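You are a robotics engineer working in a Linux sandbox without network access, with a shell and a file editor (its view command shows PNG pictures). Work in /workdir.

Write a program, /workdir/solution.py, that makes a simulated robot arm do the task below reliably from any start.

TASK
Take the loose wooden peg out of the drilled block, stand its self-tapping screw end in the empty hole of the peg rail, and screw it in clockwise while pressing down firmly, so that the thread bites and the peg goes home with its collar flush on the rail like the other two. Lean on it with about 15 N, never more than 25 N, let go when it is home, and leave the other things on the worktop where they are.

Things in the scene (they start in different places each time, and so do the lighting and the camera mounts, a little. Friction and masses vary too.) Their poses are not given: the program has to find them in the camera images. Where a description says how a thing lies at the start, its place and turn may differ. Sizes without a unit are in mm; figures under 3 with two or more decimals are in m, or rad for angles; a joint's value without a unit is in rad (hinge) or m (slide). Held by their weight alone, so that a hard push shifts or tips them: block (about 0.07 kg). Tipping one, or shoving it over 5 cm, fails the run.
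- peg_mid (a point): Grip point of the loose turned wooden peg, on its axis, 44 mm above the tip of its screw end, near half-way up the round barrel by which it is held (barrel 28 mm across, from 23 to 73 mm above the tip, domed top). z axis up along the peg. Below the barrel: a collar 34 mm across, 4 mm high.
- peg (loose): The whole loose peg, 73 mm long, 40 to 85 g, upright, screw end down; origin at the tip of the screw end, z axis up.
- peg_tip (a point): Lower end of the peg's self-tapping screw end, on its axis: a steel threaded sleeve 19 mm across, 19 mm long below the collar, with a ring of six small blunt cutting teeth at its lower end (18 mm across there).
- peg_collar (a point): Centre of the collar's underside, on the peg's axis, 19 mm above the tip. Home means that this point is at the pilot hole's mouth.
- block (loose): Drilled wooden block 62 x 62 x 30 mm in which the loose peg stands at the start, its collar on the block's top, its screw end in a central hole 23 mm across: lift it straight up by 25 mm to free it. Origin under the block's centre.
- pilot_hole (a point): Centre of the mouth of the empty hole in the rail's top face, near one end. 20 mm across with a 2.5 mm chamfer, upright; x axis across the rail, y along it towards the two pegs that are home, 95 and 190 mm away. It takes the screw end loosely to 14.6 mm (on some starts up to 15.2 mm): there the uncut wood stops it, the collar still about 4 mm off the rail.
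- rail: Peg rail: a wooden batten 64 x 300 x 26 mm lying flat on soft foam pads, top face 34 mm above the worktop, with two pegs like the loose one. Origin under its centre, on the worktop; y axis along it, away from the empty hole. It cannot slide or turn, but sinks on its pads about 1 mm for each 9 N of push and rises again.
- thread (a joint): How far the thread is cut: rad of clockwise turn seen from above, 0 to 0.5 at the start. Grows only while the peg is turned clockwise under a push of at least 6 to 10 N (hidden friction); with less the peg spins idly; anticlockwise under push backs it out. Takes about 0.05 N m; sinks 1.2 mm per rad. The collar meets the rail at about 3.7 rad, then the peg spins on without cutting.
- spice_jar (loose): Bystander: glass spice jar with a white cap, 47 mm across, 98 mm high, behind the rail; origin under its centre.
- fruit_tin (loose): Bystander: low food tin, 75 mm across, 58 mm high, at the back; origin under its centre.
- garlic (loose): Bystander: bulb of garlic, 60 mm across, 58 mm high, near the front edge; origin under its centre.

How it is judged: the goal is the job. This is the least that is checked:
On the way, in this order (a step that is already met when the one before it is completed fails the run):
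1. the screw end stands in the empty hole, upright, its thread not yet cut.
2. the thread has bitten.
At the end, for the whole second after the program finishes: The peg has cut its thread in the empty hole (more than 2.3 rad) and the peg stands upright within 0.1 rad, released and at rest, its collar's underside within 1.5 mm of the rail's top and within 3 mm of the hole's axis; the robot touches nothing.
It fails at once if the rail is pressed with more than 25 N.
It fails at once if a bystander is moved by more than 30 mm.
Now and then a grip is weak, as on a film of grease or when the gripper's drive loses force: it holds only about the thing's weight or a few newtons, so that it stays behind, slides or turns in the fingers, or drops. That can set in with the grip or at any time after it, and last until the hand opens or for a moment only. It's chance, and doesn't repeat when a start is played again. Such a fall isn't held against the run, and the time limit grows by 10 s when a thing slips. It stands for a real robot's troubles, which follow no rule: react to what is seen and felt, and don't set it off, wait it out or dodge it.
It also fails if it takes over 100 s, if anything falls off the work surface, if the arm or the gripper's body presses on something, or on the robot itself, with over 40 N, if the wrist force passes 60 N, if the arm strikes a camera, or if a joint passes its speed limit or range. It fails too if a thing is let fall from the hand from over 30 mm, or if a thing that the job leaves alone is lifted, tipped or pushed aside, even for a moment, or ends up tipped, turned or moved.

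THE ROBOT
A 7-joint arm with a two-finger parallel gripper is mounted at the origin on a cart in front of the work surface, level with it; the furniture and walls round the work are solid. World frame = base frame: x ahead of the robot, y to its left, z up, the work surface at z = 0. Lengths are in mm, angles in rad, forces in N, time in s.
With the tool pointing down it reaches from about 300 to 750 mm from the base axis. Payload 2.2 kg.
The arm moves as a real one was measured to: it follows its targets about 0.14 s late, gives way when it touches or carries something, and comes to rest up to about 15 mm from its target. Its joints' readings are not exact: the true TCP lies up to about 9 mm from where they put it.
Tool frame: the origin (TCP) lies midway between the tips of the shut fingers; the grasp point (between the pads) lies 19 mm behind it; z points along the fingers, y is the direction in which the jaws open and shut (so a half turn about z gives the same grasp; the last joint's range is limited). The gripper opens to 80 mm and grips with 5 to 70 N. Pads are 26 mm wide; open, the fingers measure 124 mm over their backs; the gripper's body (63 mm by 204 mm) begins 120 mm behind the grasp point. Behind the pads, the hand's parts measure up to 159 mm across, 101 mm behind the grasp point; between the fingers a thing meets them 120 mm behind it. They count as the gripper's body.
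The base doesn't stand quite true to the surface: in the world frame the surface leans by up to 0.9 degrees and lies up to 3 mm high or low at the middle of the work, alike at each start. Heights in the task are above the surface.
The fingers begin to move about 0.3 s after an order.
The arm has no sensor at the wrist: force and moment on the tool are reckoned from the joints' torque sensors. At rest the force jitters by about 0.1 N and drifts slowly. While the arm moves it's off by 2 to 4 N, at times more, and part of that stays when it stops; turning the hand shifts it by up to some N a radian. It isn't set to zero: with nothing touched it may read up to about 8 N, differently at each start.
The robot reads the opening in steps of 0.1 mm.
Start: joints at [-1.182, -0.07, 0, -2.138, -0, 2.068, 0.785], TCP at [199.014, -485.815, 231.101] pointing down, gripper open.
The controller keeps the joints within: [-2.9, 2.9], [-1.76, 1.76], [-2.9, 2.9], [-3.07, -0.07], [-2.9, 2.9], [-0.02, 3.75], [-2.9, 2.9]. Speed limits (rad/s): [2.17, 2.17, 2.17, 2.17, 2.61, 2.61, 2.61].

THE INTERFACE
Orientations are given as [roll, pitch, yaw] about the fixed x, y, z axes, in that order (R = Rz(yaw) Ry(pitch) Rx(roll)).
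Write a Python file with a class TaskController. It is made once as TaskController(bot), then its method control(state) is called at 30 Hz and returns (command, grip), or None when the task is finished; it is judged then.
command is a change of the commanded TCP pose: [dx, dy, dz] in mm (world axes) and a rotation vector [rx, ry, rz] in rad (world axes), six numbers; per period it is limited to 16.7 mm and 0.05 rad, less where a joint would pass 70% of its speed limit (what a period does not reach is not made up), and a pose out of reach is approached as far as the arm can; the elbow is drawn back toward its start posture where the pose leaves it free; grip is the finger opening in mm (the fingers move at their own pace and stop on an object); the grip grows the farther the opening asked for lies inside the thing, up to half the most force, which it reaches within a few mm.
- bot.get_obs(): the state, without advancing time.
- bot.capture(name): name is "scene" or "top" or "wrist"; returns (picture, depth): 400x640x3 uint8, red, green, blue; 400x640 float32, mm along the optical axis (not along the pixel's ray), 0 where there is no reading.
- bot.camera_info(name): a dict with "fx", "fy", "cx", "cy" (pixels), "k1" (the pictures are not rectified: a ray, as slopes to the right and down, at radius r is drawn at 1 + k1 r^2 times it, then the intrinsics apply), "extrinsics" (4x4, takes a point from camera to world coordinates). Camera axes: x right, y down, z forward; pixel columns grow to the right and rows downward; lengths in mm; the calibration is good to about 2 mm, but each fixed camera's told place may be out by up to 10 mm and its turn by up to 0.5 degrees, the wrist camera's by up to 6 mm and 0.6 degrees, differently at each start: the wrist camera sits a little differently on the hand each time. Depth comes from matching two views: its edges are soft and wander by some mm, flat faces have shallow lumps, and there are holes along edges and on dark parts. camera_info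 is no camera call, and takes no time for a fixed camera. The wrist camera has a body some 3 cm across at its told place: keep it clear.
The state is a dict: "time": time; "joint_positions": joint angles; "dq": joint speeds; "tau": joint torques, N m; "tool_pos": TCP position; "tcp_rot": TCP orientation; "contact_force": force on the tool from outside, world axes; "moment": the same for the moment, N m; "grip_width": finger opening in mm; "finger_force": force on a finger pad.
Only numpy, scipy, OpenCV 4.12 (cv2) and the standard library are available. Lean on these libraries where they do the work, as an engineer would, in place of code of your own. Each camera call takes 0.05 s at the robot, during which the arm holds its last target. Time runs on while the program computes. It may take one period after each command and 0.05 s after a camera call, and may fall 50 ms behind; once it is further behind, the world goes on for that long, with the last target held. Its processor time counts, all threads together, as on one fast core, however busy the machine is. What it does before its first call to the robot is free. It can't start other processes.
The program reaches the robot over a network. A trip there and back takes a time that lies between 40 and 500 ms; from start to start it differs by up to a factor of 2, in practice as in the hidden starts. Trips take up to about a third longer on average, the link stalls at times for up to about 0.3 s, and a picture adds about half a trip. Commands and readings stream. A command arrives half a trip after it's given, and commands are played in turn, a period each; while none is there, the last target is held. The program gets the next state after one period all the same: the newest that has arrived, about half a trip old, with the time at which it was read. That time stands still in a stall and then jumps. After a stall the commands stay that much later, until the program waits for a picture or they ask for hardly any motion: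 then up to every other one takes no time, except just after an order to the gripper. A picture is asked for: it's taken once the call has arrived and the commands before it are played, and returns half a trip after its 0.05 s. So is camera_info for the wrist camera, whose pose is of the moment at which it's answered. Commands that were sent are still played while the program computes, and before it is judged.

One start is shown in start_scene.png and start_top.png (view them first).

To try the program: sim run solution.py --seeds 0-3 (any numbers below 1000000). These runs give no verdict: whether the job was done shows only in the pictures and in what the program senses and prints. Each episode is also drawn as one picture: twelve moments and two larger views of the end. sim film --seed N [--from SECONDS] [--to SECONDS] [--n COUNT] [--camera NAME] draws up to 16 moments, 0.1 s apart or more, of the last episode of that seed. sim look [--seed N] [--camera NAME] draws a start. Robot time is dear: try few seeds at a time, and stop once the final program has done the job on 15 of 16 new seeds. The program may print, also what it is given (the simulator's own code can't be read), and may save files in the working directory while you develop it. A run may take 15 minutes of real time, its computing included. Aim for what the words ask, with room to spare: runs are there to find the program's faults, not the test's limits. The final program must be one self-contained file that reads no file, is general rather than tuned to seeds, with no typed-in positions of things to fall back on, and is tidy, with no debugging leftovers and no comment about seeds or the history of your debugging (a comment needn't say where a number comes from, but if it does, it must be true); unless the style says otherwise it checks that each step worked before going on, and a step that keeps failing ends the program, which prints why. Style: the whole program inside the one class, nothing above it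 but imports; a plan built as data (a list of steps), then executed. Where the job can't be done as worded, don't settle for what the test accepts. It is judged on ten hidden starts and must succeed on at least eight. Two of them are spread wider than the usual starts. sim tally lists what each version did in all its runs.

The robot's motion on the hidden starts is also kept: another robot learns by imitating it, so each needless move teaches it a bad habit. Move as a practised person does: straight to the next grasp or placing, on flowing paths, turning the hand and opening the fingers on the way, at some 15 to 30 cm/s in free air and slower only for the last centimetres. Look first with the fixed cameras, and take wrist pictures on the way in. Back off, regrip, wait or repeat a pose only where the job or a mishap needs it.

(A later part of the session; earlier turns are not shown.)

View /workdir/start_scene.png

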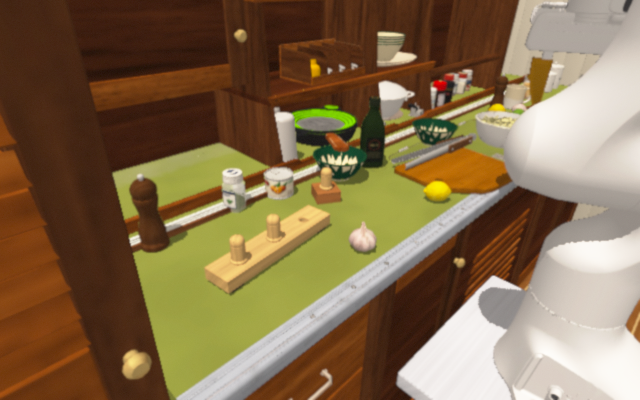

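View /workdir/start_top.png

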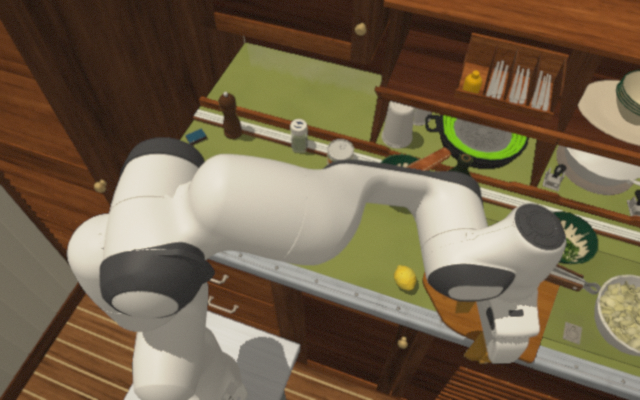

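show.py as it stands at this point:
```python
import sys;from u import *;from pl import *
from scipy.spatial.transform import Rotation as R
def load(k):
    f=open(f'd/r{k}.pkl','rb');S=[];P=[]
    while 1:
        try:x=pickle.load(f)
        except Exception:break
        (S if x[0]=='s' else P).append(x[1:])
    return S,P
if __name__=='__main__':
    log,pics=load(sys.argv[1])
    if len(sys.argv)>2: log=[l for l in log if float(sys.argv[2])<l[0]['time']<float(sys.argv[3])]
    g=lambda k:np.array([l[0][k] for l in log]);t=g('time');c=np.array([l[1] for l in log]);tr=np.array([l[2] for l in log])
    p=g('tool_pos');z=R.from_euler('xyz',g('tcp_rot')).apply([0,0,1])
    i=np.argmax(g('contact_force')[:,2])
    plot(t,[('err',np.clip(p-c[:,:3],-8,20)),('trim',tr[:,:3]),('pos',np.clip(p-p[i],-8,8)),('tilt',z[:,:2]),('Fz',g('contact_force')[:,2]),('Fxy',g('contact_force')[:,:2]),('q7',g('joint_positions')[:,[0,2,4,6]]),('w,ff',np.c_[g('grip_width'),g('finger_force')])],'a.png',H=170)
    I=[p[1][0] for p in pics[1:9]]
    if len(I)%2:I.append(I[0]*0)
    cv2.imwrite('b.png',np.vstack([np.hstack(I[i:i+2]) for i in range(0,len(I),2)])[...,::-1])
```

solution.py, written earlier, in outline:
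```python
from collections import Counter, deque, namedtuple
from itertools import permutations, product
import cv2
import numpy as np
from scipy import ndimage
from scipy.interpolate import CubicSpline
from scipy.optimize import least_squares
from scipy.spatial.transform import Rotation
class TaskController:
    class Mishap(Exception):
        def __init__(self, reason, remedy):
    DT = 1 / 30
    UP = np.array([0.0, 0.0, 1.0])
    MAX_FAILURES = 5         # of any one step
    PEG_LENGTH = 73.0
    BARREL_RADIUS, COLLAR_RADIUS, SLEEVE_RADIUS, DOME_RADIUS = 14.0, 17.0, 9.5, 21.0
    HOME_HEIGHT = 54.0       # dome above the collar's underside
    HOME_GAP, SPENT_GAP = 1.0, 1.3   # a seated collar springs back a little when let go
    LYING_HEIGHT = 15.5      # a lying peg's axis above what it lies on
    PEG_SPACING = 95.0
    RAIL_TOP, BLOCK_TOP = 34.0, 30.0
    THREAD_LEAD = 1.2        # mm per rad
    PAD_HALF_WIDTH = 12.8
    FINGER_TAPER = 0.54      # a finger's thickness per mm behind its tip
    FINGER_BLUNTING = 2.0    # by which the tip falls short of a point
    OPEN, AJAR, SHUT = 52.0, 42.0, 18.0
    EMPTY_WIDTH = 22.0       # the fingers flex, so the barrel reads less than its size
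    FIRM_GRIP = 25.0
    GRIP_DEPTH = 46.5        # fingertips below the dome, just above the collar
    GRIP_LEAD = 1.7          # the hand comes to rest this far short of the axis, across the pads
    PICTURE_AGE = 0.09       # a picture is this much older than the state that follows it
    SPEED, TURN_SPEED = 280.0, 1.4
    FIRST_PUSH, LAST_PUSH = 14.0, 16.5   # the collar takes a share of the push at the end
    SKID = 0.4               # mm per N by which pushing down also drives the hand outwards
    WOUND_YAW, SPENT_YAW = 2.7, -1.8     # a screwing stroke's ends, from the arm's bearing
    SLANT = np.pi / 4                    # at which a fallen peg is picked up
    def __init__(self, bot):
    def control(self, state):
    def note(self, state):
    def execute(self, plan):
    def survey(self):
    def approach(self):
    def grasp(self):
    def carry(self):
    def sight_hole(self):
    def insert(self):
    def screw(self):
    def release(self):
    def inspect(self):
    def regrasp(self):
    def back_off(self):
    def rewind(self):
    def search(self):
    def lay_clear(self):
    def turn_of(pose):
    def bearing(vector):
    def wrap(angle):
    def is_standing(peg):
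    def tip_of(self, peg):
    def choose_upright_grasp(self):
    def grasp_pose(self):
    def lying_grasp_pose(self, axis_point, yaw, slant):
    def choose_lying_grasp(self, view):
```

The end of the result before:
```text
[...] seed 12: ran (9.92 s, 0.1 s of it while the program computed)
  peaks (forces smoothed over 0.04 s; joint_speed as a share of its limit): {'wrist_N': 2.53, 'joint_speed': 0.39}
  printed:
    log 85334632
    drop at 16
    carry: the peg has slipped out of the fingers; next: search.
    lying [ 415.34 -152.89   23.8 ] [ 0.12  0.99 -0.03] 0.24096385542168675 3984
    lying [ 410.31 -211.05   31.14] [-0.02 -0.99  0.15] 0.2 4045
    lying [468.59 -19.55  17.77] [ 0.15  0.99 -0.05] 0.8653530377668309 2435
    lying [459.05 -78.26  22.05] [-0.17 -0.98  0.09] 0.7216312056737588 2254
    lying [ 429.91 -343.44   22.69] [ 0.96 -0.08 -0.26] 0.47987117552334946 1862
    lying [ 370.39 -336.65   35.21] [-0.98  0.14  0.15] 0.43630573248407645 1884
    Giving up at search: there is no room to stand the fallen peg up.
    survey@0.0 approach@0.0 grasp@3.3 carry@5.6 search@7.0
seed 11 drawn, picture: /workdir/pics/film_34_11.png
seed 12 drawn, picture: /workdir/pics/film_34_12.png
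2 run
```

```bash
cd /workdir; python3 show.py 85334632; cp b.png c.png; python3 show.py 85332210 7 31
```

View /workdir/pics/film_34_11.png

View /workdir/b.png

View /workdir/a.png

View /workdir/c.png

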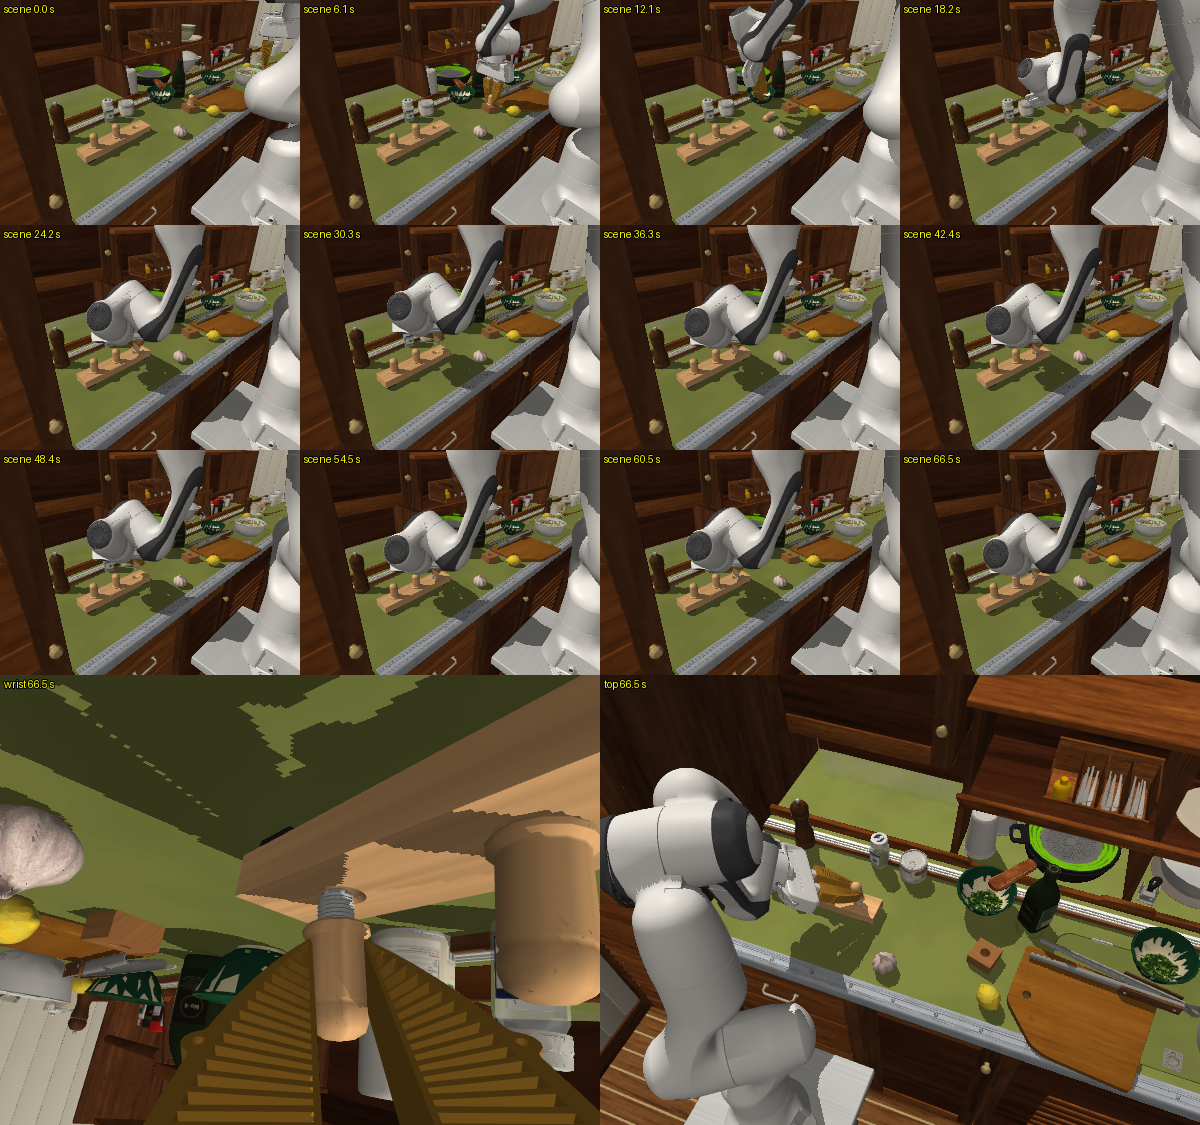

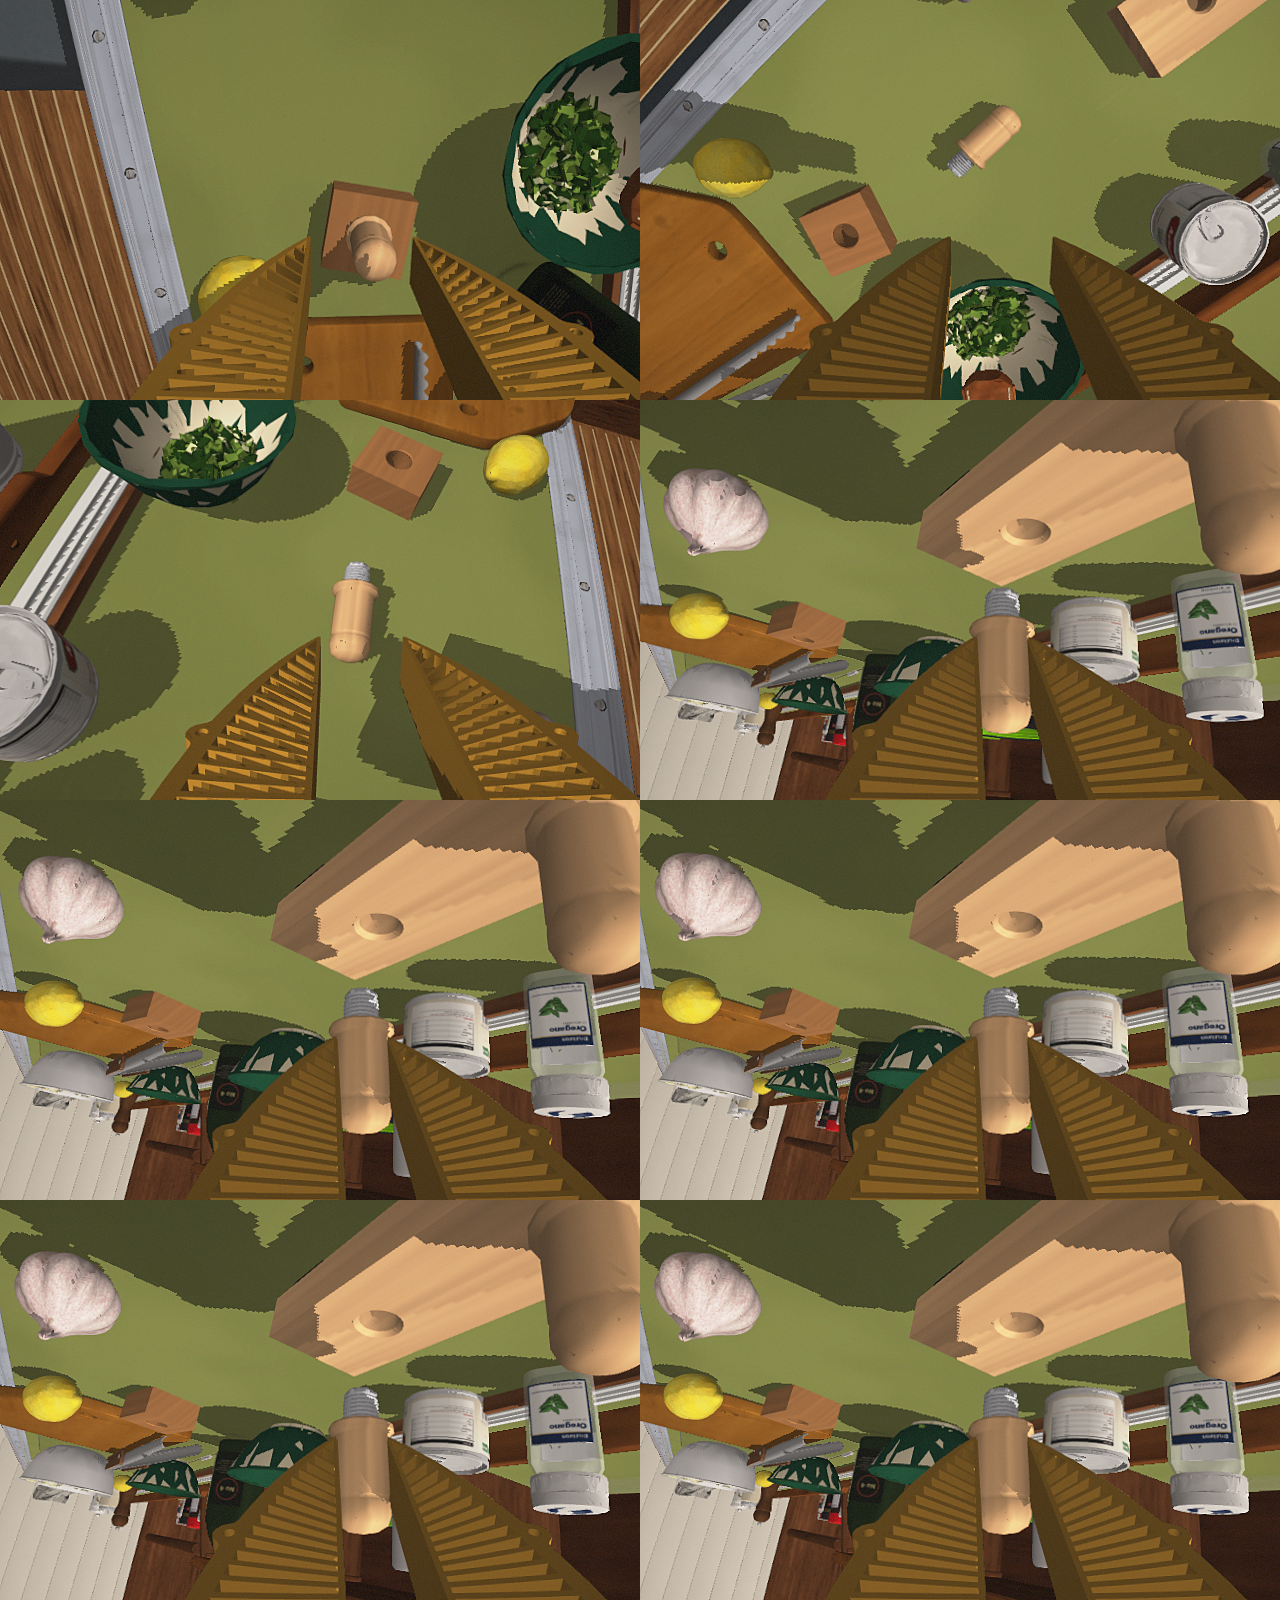

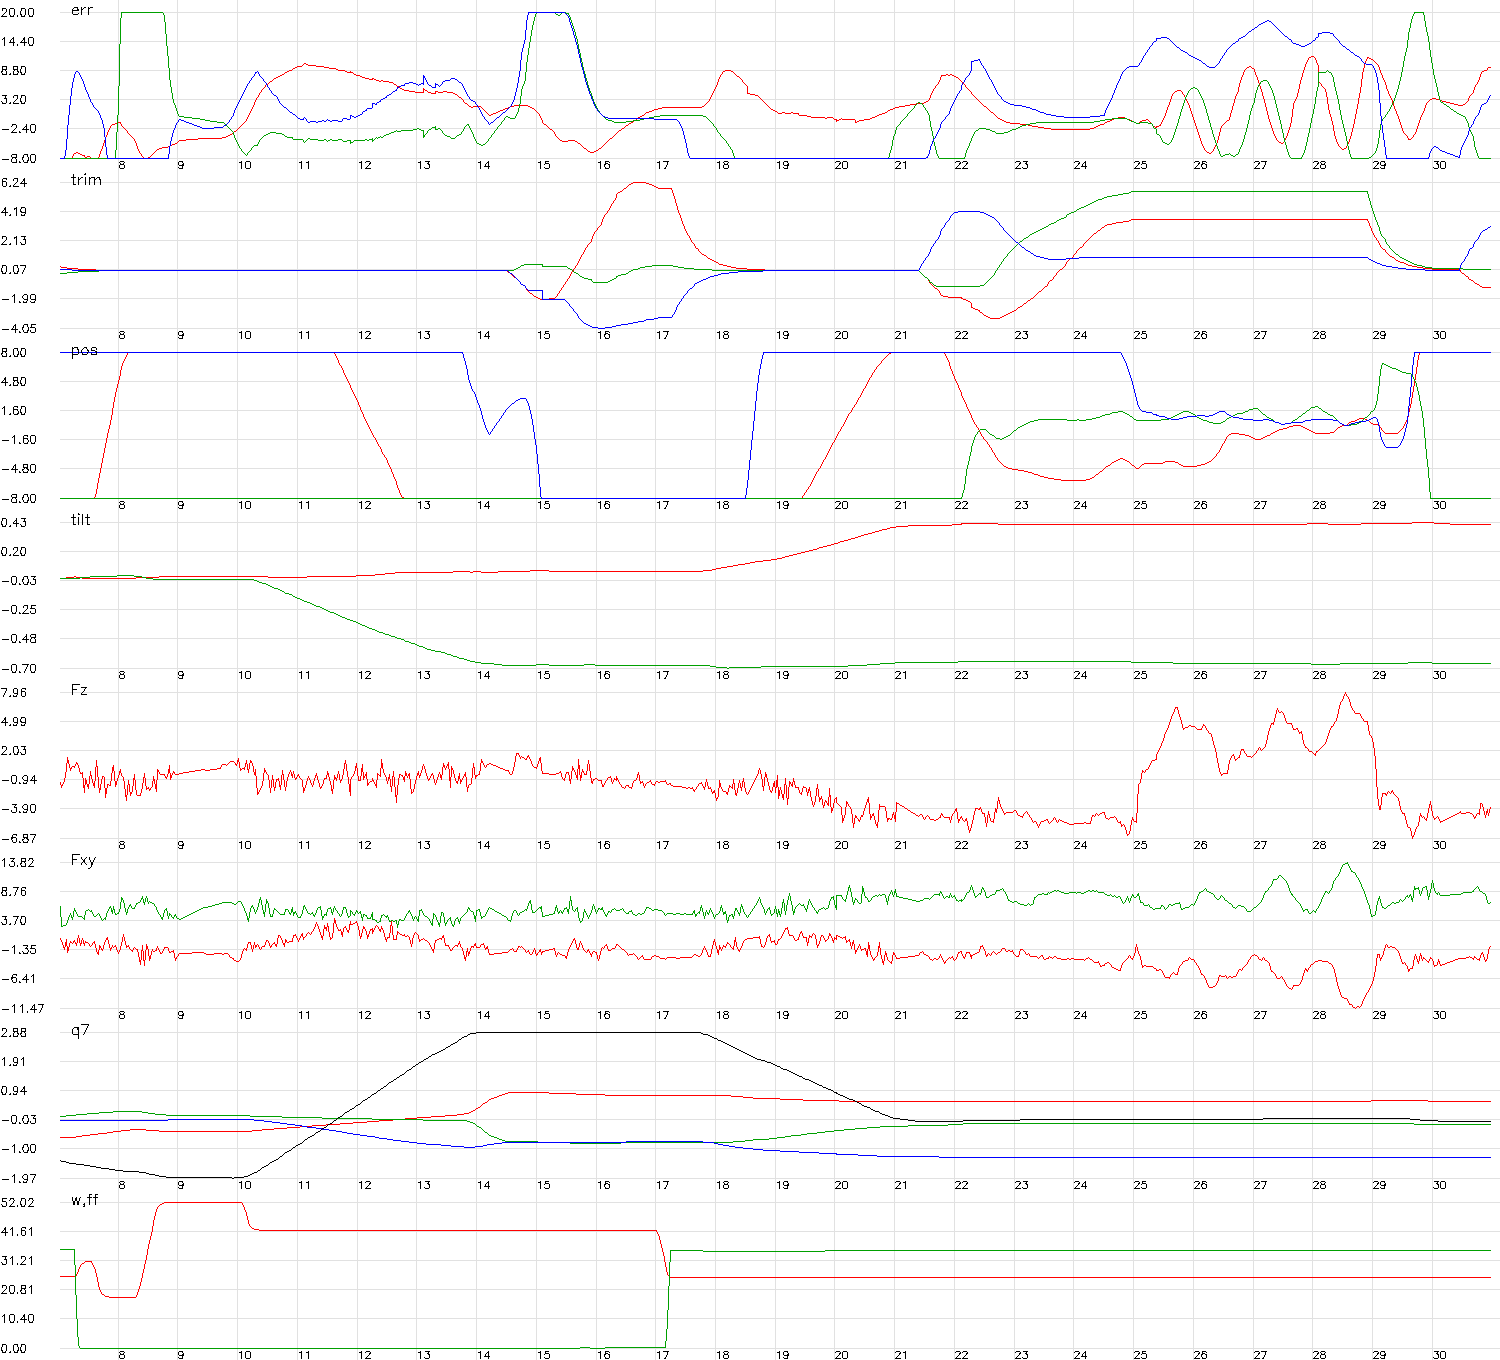

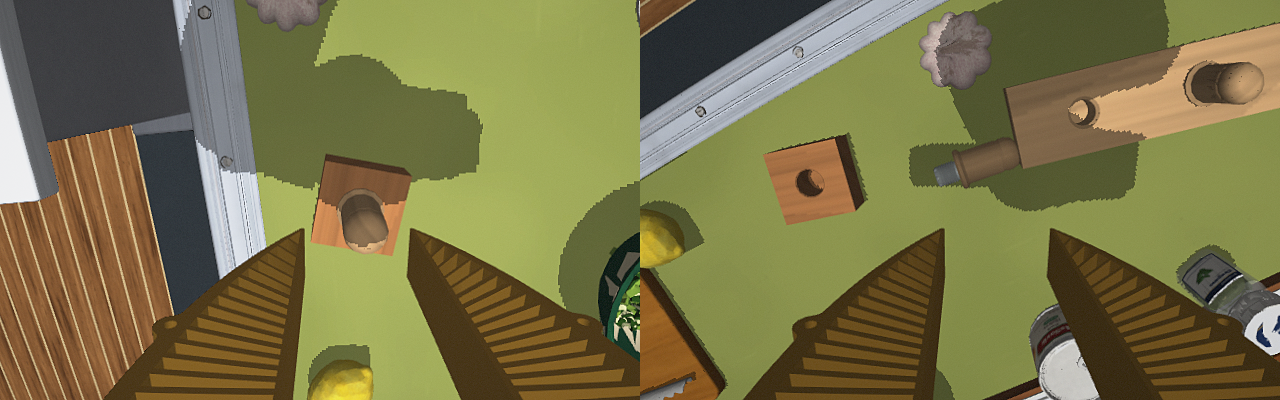

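```bash
cd /workdir; cat > an6.py <<'E'
from show import *;from solution import TaskController as T
np.set_printoptions(suppress=True,precision=2,linewidth=170)
def view(t,P):
    n,(im,d),st,mount,info=P;t.wrist_info=info;t.mount=mount
    p=st['tool_pos'];r=R.from_euler('xyz',st['tcp_rot']).as_matrix();eye=p+r@mount[1]
    return t.View(im,t.transform(t.camera_points('wrist',info,d),r@mount[0],eye),eye,r@mount[0],p,r)
def pr(t,v,X):
    ci=t.wrist_info;s=(X-v.eye)@v.camera_rotation;s=s[...,:2]/s[...,2:];s=s*(1+ci['k1']*(s**2).sum(-1,keepdims=True));return s*ci['fx']+[ci['cx'],ci['cy']]
def scene(t,P):
    g=pickle.load(open('d/g0.pkl','rb'))
if __name__=='__main__':
  S,P=load(85332210);t=T(None);out=[]
  for j in (4,5):
    v=view(t,P[j]);t.held=t.Peg(np.array([-25,0,-26.]),np.array([-.72,0,-.69]));tip=v.tool_position+v.tool_rotation@t.tip_of(t.held)
    t.hole=tip+[-12,23,-32];t.held=t.find_held_peg(v);h=t.centre_on_rims(v,t.find_hole(v));print(h,t.find_rail_top(v,0),'axis',v.tool_rotation@t.held.axis)
    im=cv2.resize(v.picture[100:350,280:440,::-1],None,fx=4,fy=4,interpolation=0);a=np.linspace(0,6.28,24)
    X=[h+12.5*np.c_[np.cos(a),np.sin(a),0*a]]
    ax=v.tool_rotation@t.held.axis;top=v.tool_position+v.tool_rotation@t.held.top;B=np.linalg.svd(ax[None])[2][1:]
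    for dn,r in((73,9),(54,17),(6,14)):X.append(top-dn*ax+r*np.c_[np.cos(a),np.sin(a)]@B)
    for q in pr(t,v,np.vstack(X)): cv2.circle(im,((q-[280,100]+.5)*4).astype(int).tolist(),2,(255,0,0),-1)
    out.append(im)
  cv2.imwrite('a.png',np.hstack(out))
  for s in S[::6]:
    st=s[0]
    if 31<st['time']<38: print(round(st['time'],1),st['tool_pos']+R.from_euler('xyz',st['tcp_rot']).apply(t.tip_of(t.held))-h,st['contact_force'],st['joint_positions'])
E
python3 an6.py
```

View /workdir/a.png

```text
held [-24.9   -1.16 -26.52] [-0.76 -0.04 -0.65] 0.9073482428115016
dip (19.908878326416016, 19.5428409576416) [0.69 9.88 8.55]
refine [0.25 0.   0.  ]
[525.84  30.79  38.41] [ 0.    0.02 37.25] axis [0.04 0.04 1.  ]
held [-25.21  -0.74 -26.49] [-0.77 -0.03 -0.64] 0.9014308426073132
dip (19.980606079101562, 20.734800338745117) [-2.36  7.23  5.14]
refine [ 0.   -0.25  0.  ]
[525.96  31.01  38.49] [ 0.    0.02 35.35] axis [0.05 0.07 1.  ]
31.2 [  3.49 -10.38  17.1 ] [-4.32  8.08 -4.35] [ 0.56  0.2  -0.17 -2.41 -1.28  2.25 -0.07]
31.4 [-0.55 -4.88 13.97] [-3.45  9.3  -4.1 ] [ 0.56  0.2  -0.16 -2.41 -1.28  2.25 -0.06]
31.6 [-2.78 -4.43 11.2 ] [-2.16  7.54 -5.18] [ 0.56  0.2  -0.16 -2.42 -1.28  2.25 -0.05]
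31.8 [-4.9  -5.46  6.83] [-1.35  8.58 -3.59] [ 0.56  0.21 -0.16 -2.42 -1.28  2.25 -0.05]
32.0 [-6.21 -5.69  4.21] [-1.96  7.95 -3.84] [ 0.56  0.22 -0.15 -2.42 -1.28  2.25 -0.04]
32.2 [-6.42 -5.25  3.84] [-2.3   7.36 -4.67] [ 0.56  0.22 -0.15 -2.42 -1.28  2.25 -0.04]
32.4 [-6.48 -4.91  3.76] [-2.33  6.93 -4.37] [ 0.56  0.22 -0.15 -2.42 -1.28  2.25 -0.04]
32.6 [-6.69 -4.84  3.36] [-3.    7.5  -4.08] [ 0.56  0.22 -0.15 -2.42 -1.28  2.25 -0.04]
32.8 [-6.99 -4.94  2.81] [-2.16  7.53 -3.5 ] [ 0.56  0.22 -0.15 -2.42 -1.28  2.25 -0.04]
33.0 [-6.55 -4.81  2.57] [-2.    8.26 -3.47] [ 0.56  0.22 -0.15 -2.41 -1.28  2.25 -0.04]
33.2 [-5.22 -4.31  2.56] [-3.73  8.82 -4.53] [ 0.56  0.22 -0.15 -2.41 -1.28  2.25 -0.04]
33.4 [-4.05 -3.89  2.43] [-3.06  7.21 -5.55] [ 0.56  0.23 -0.15 -2.41 -1.28  2.25 -0.04]
33.6 [-3.92 -4.    1.05] [-2.55  8.14 -5.62] [ 0.56  0.23 -0.15 -2.4  -1.28  2.25 -0.04]
33.8 [-3.93 -4.15 -2.43] [-6.38  8.09  0.79] [ 0.56  0.24 -0.15 -2.4  -1.28  2.25 -0.03]
34.0 [-3.82 -4.23 -2.74] [-6.2   8.    3.58] [ 0.56  0.24 -0.15 -2.4  -1.28  2.25 -0.03]
34.2 [-3.67 -4.15 -2.98] [-6.65  7.4   4.87] [ 0.57  0.24 -0.15 -2.4  -1.28  2.25 -0.03]
34.4 [-4.11 -3.73 -2.75] [-5.5   7.62  1.51] [ 0.57  0.25 -0.15 -2.4  -1.28  2.24 -0.02]
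34.6 [-3.77 -4.16 -2.72] [-6.29  9.25  1.85] [ 0.57  0.25 -0.15 -2.4  -1.28  2.24 -0.02]
34.7 [-3.25 -4.72 -2.81] [-6.92 11.38  1.82] [ 0.57  0.25 -0.15 -2.4  -1.29  2.24 -0.02]
35.0 [-2.07 -5.13 -3.  ] [-7.38 11.28  4.14] [ 0.57  0.25 -0.15 -2.4  -1.29  2.24 -0.01]
35.2 [-0.69 -5.05 -3.51] [-8.51 10.35  6.65] [ 0.57  0.26 -0.16 -2.39 -1.29  2.24 -0.01]
35.4 [-0.31 -4.6  -3.66] [-6.33  8.16  5.49] [ 0.57  0.26 -0.16 -2.39 -1.29  2.24 -0.01]
35.6 [-0.8  -4.2  -3.44] [-4.27  7.98  3.05] [ 0.58  0.26 -0.16 -2.39 -1.29  2.23 -0.01]
35.8 [-0.49 -4.98 -3.24] [-5.44 10.1   2.4 ] [ 0.58  0.26 -0.16 -2.39 -1.29  2.23 -0.01]
36.0 [ 0.11 -5.63 -3.49] [-7.99 11.01  5.51] [ 0.58  0.26 -0.16 -2.39 -1.29  2.24 -0.01]
36.2 [ 0.44 -5.59 -3.5 ] [-9.61  9.49  4.84] [ 0.58  0.26 -0.16 -2.39 -1.29  2.24 -0.01]
36.4 [ 0.39 -4.87 -3.51] [-9.98  7.55  4.08] [ 0.58  0.26 -0.16 -2.39 -1.29  2.24 -0.01]
36.6 [-0.21 -4.28 -3.18] [-6.05  5.46  1.57] [ 0.58  0.26 -0.16 -2.39 -1.29  2.23 -0.01]
36.8 [-0.48 -4.8  -3.22] [-3.71  8.18  1.76] [ 0.59  0.26 -0.16 -2.39 -1.29  2.23 -0.01]
37.0 [ 0.24 -5.72 -3.54] [-8.33 10.81  4.29] [ 0.59  0.26 -0.17 -2.39 -1.29  2.24 -0.01]
37.2 [ 0.81 -5.88 -3.61] [-10.87  11.22   4.8 ] [ 0.59  0.26 -0.17 -2.39 -1.29  2.24 -0.01]
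37.4 [ 1.15 -5.35 -3.57] [-10.15   8.8    5.4 ] [ 0.59  0.26 -0.17 -2.39 -1.29  2.24 -0.01]
37.6 [ 0.37 -4.39 -3.31] [-5.65  6.83  2.49] [ 0.59  0.26 -0.17 -2.39 -1.29  2.23 -0.01]
37.8 [ 0.06 -4.36 -3.3 ] [-3.87  6.97  2.47] [ 0.59  0.26 -0.17 -2.39 -1.29  2.23 -0.01]
38.0 [ 0.29 -4.74 -2.77] [-6.04  6.74 -0.34] [ 0.59  0.26 -0.17 -2.39 -1.29  2.23 -0.01]
```

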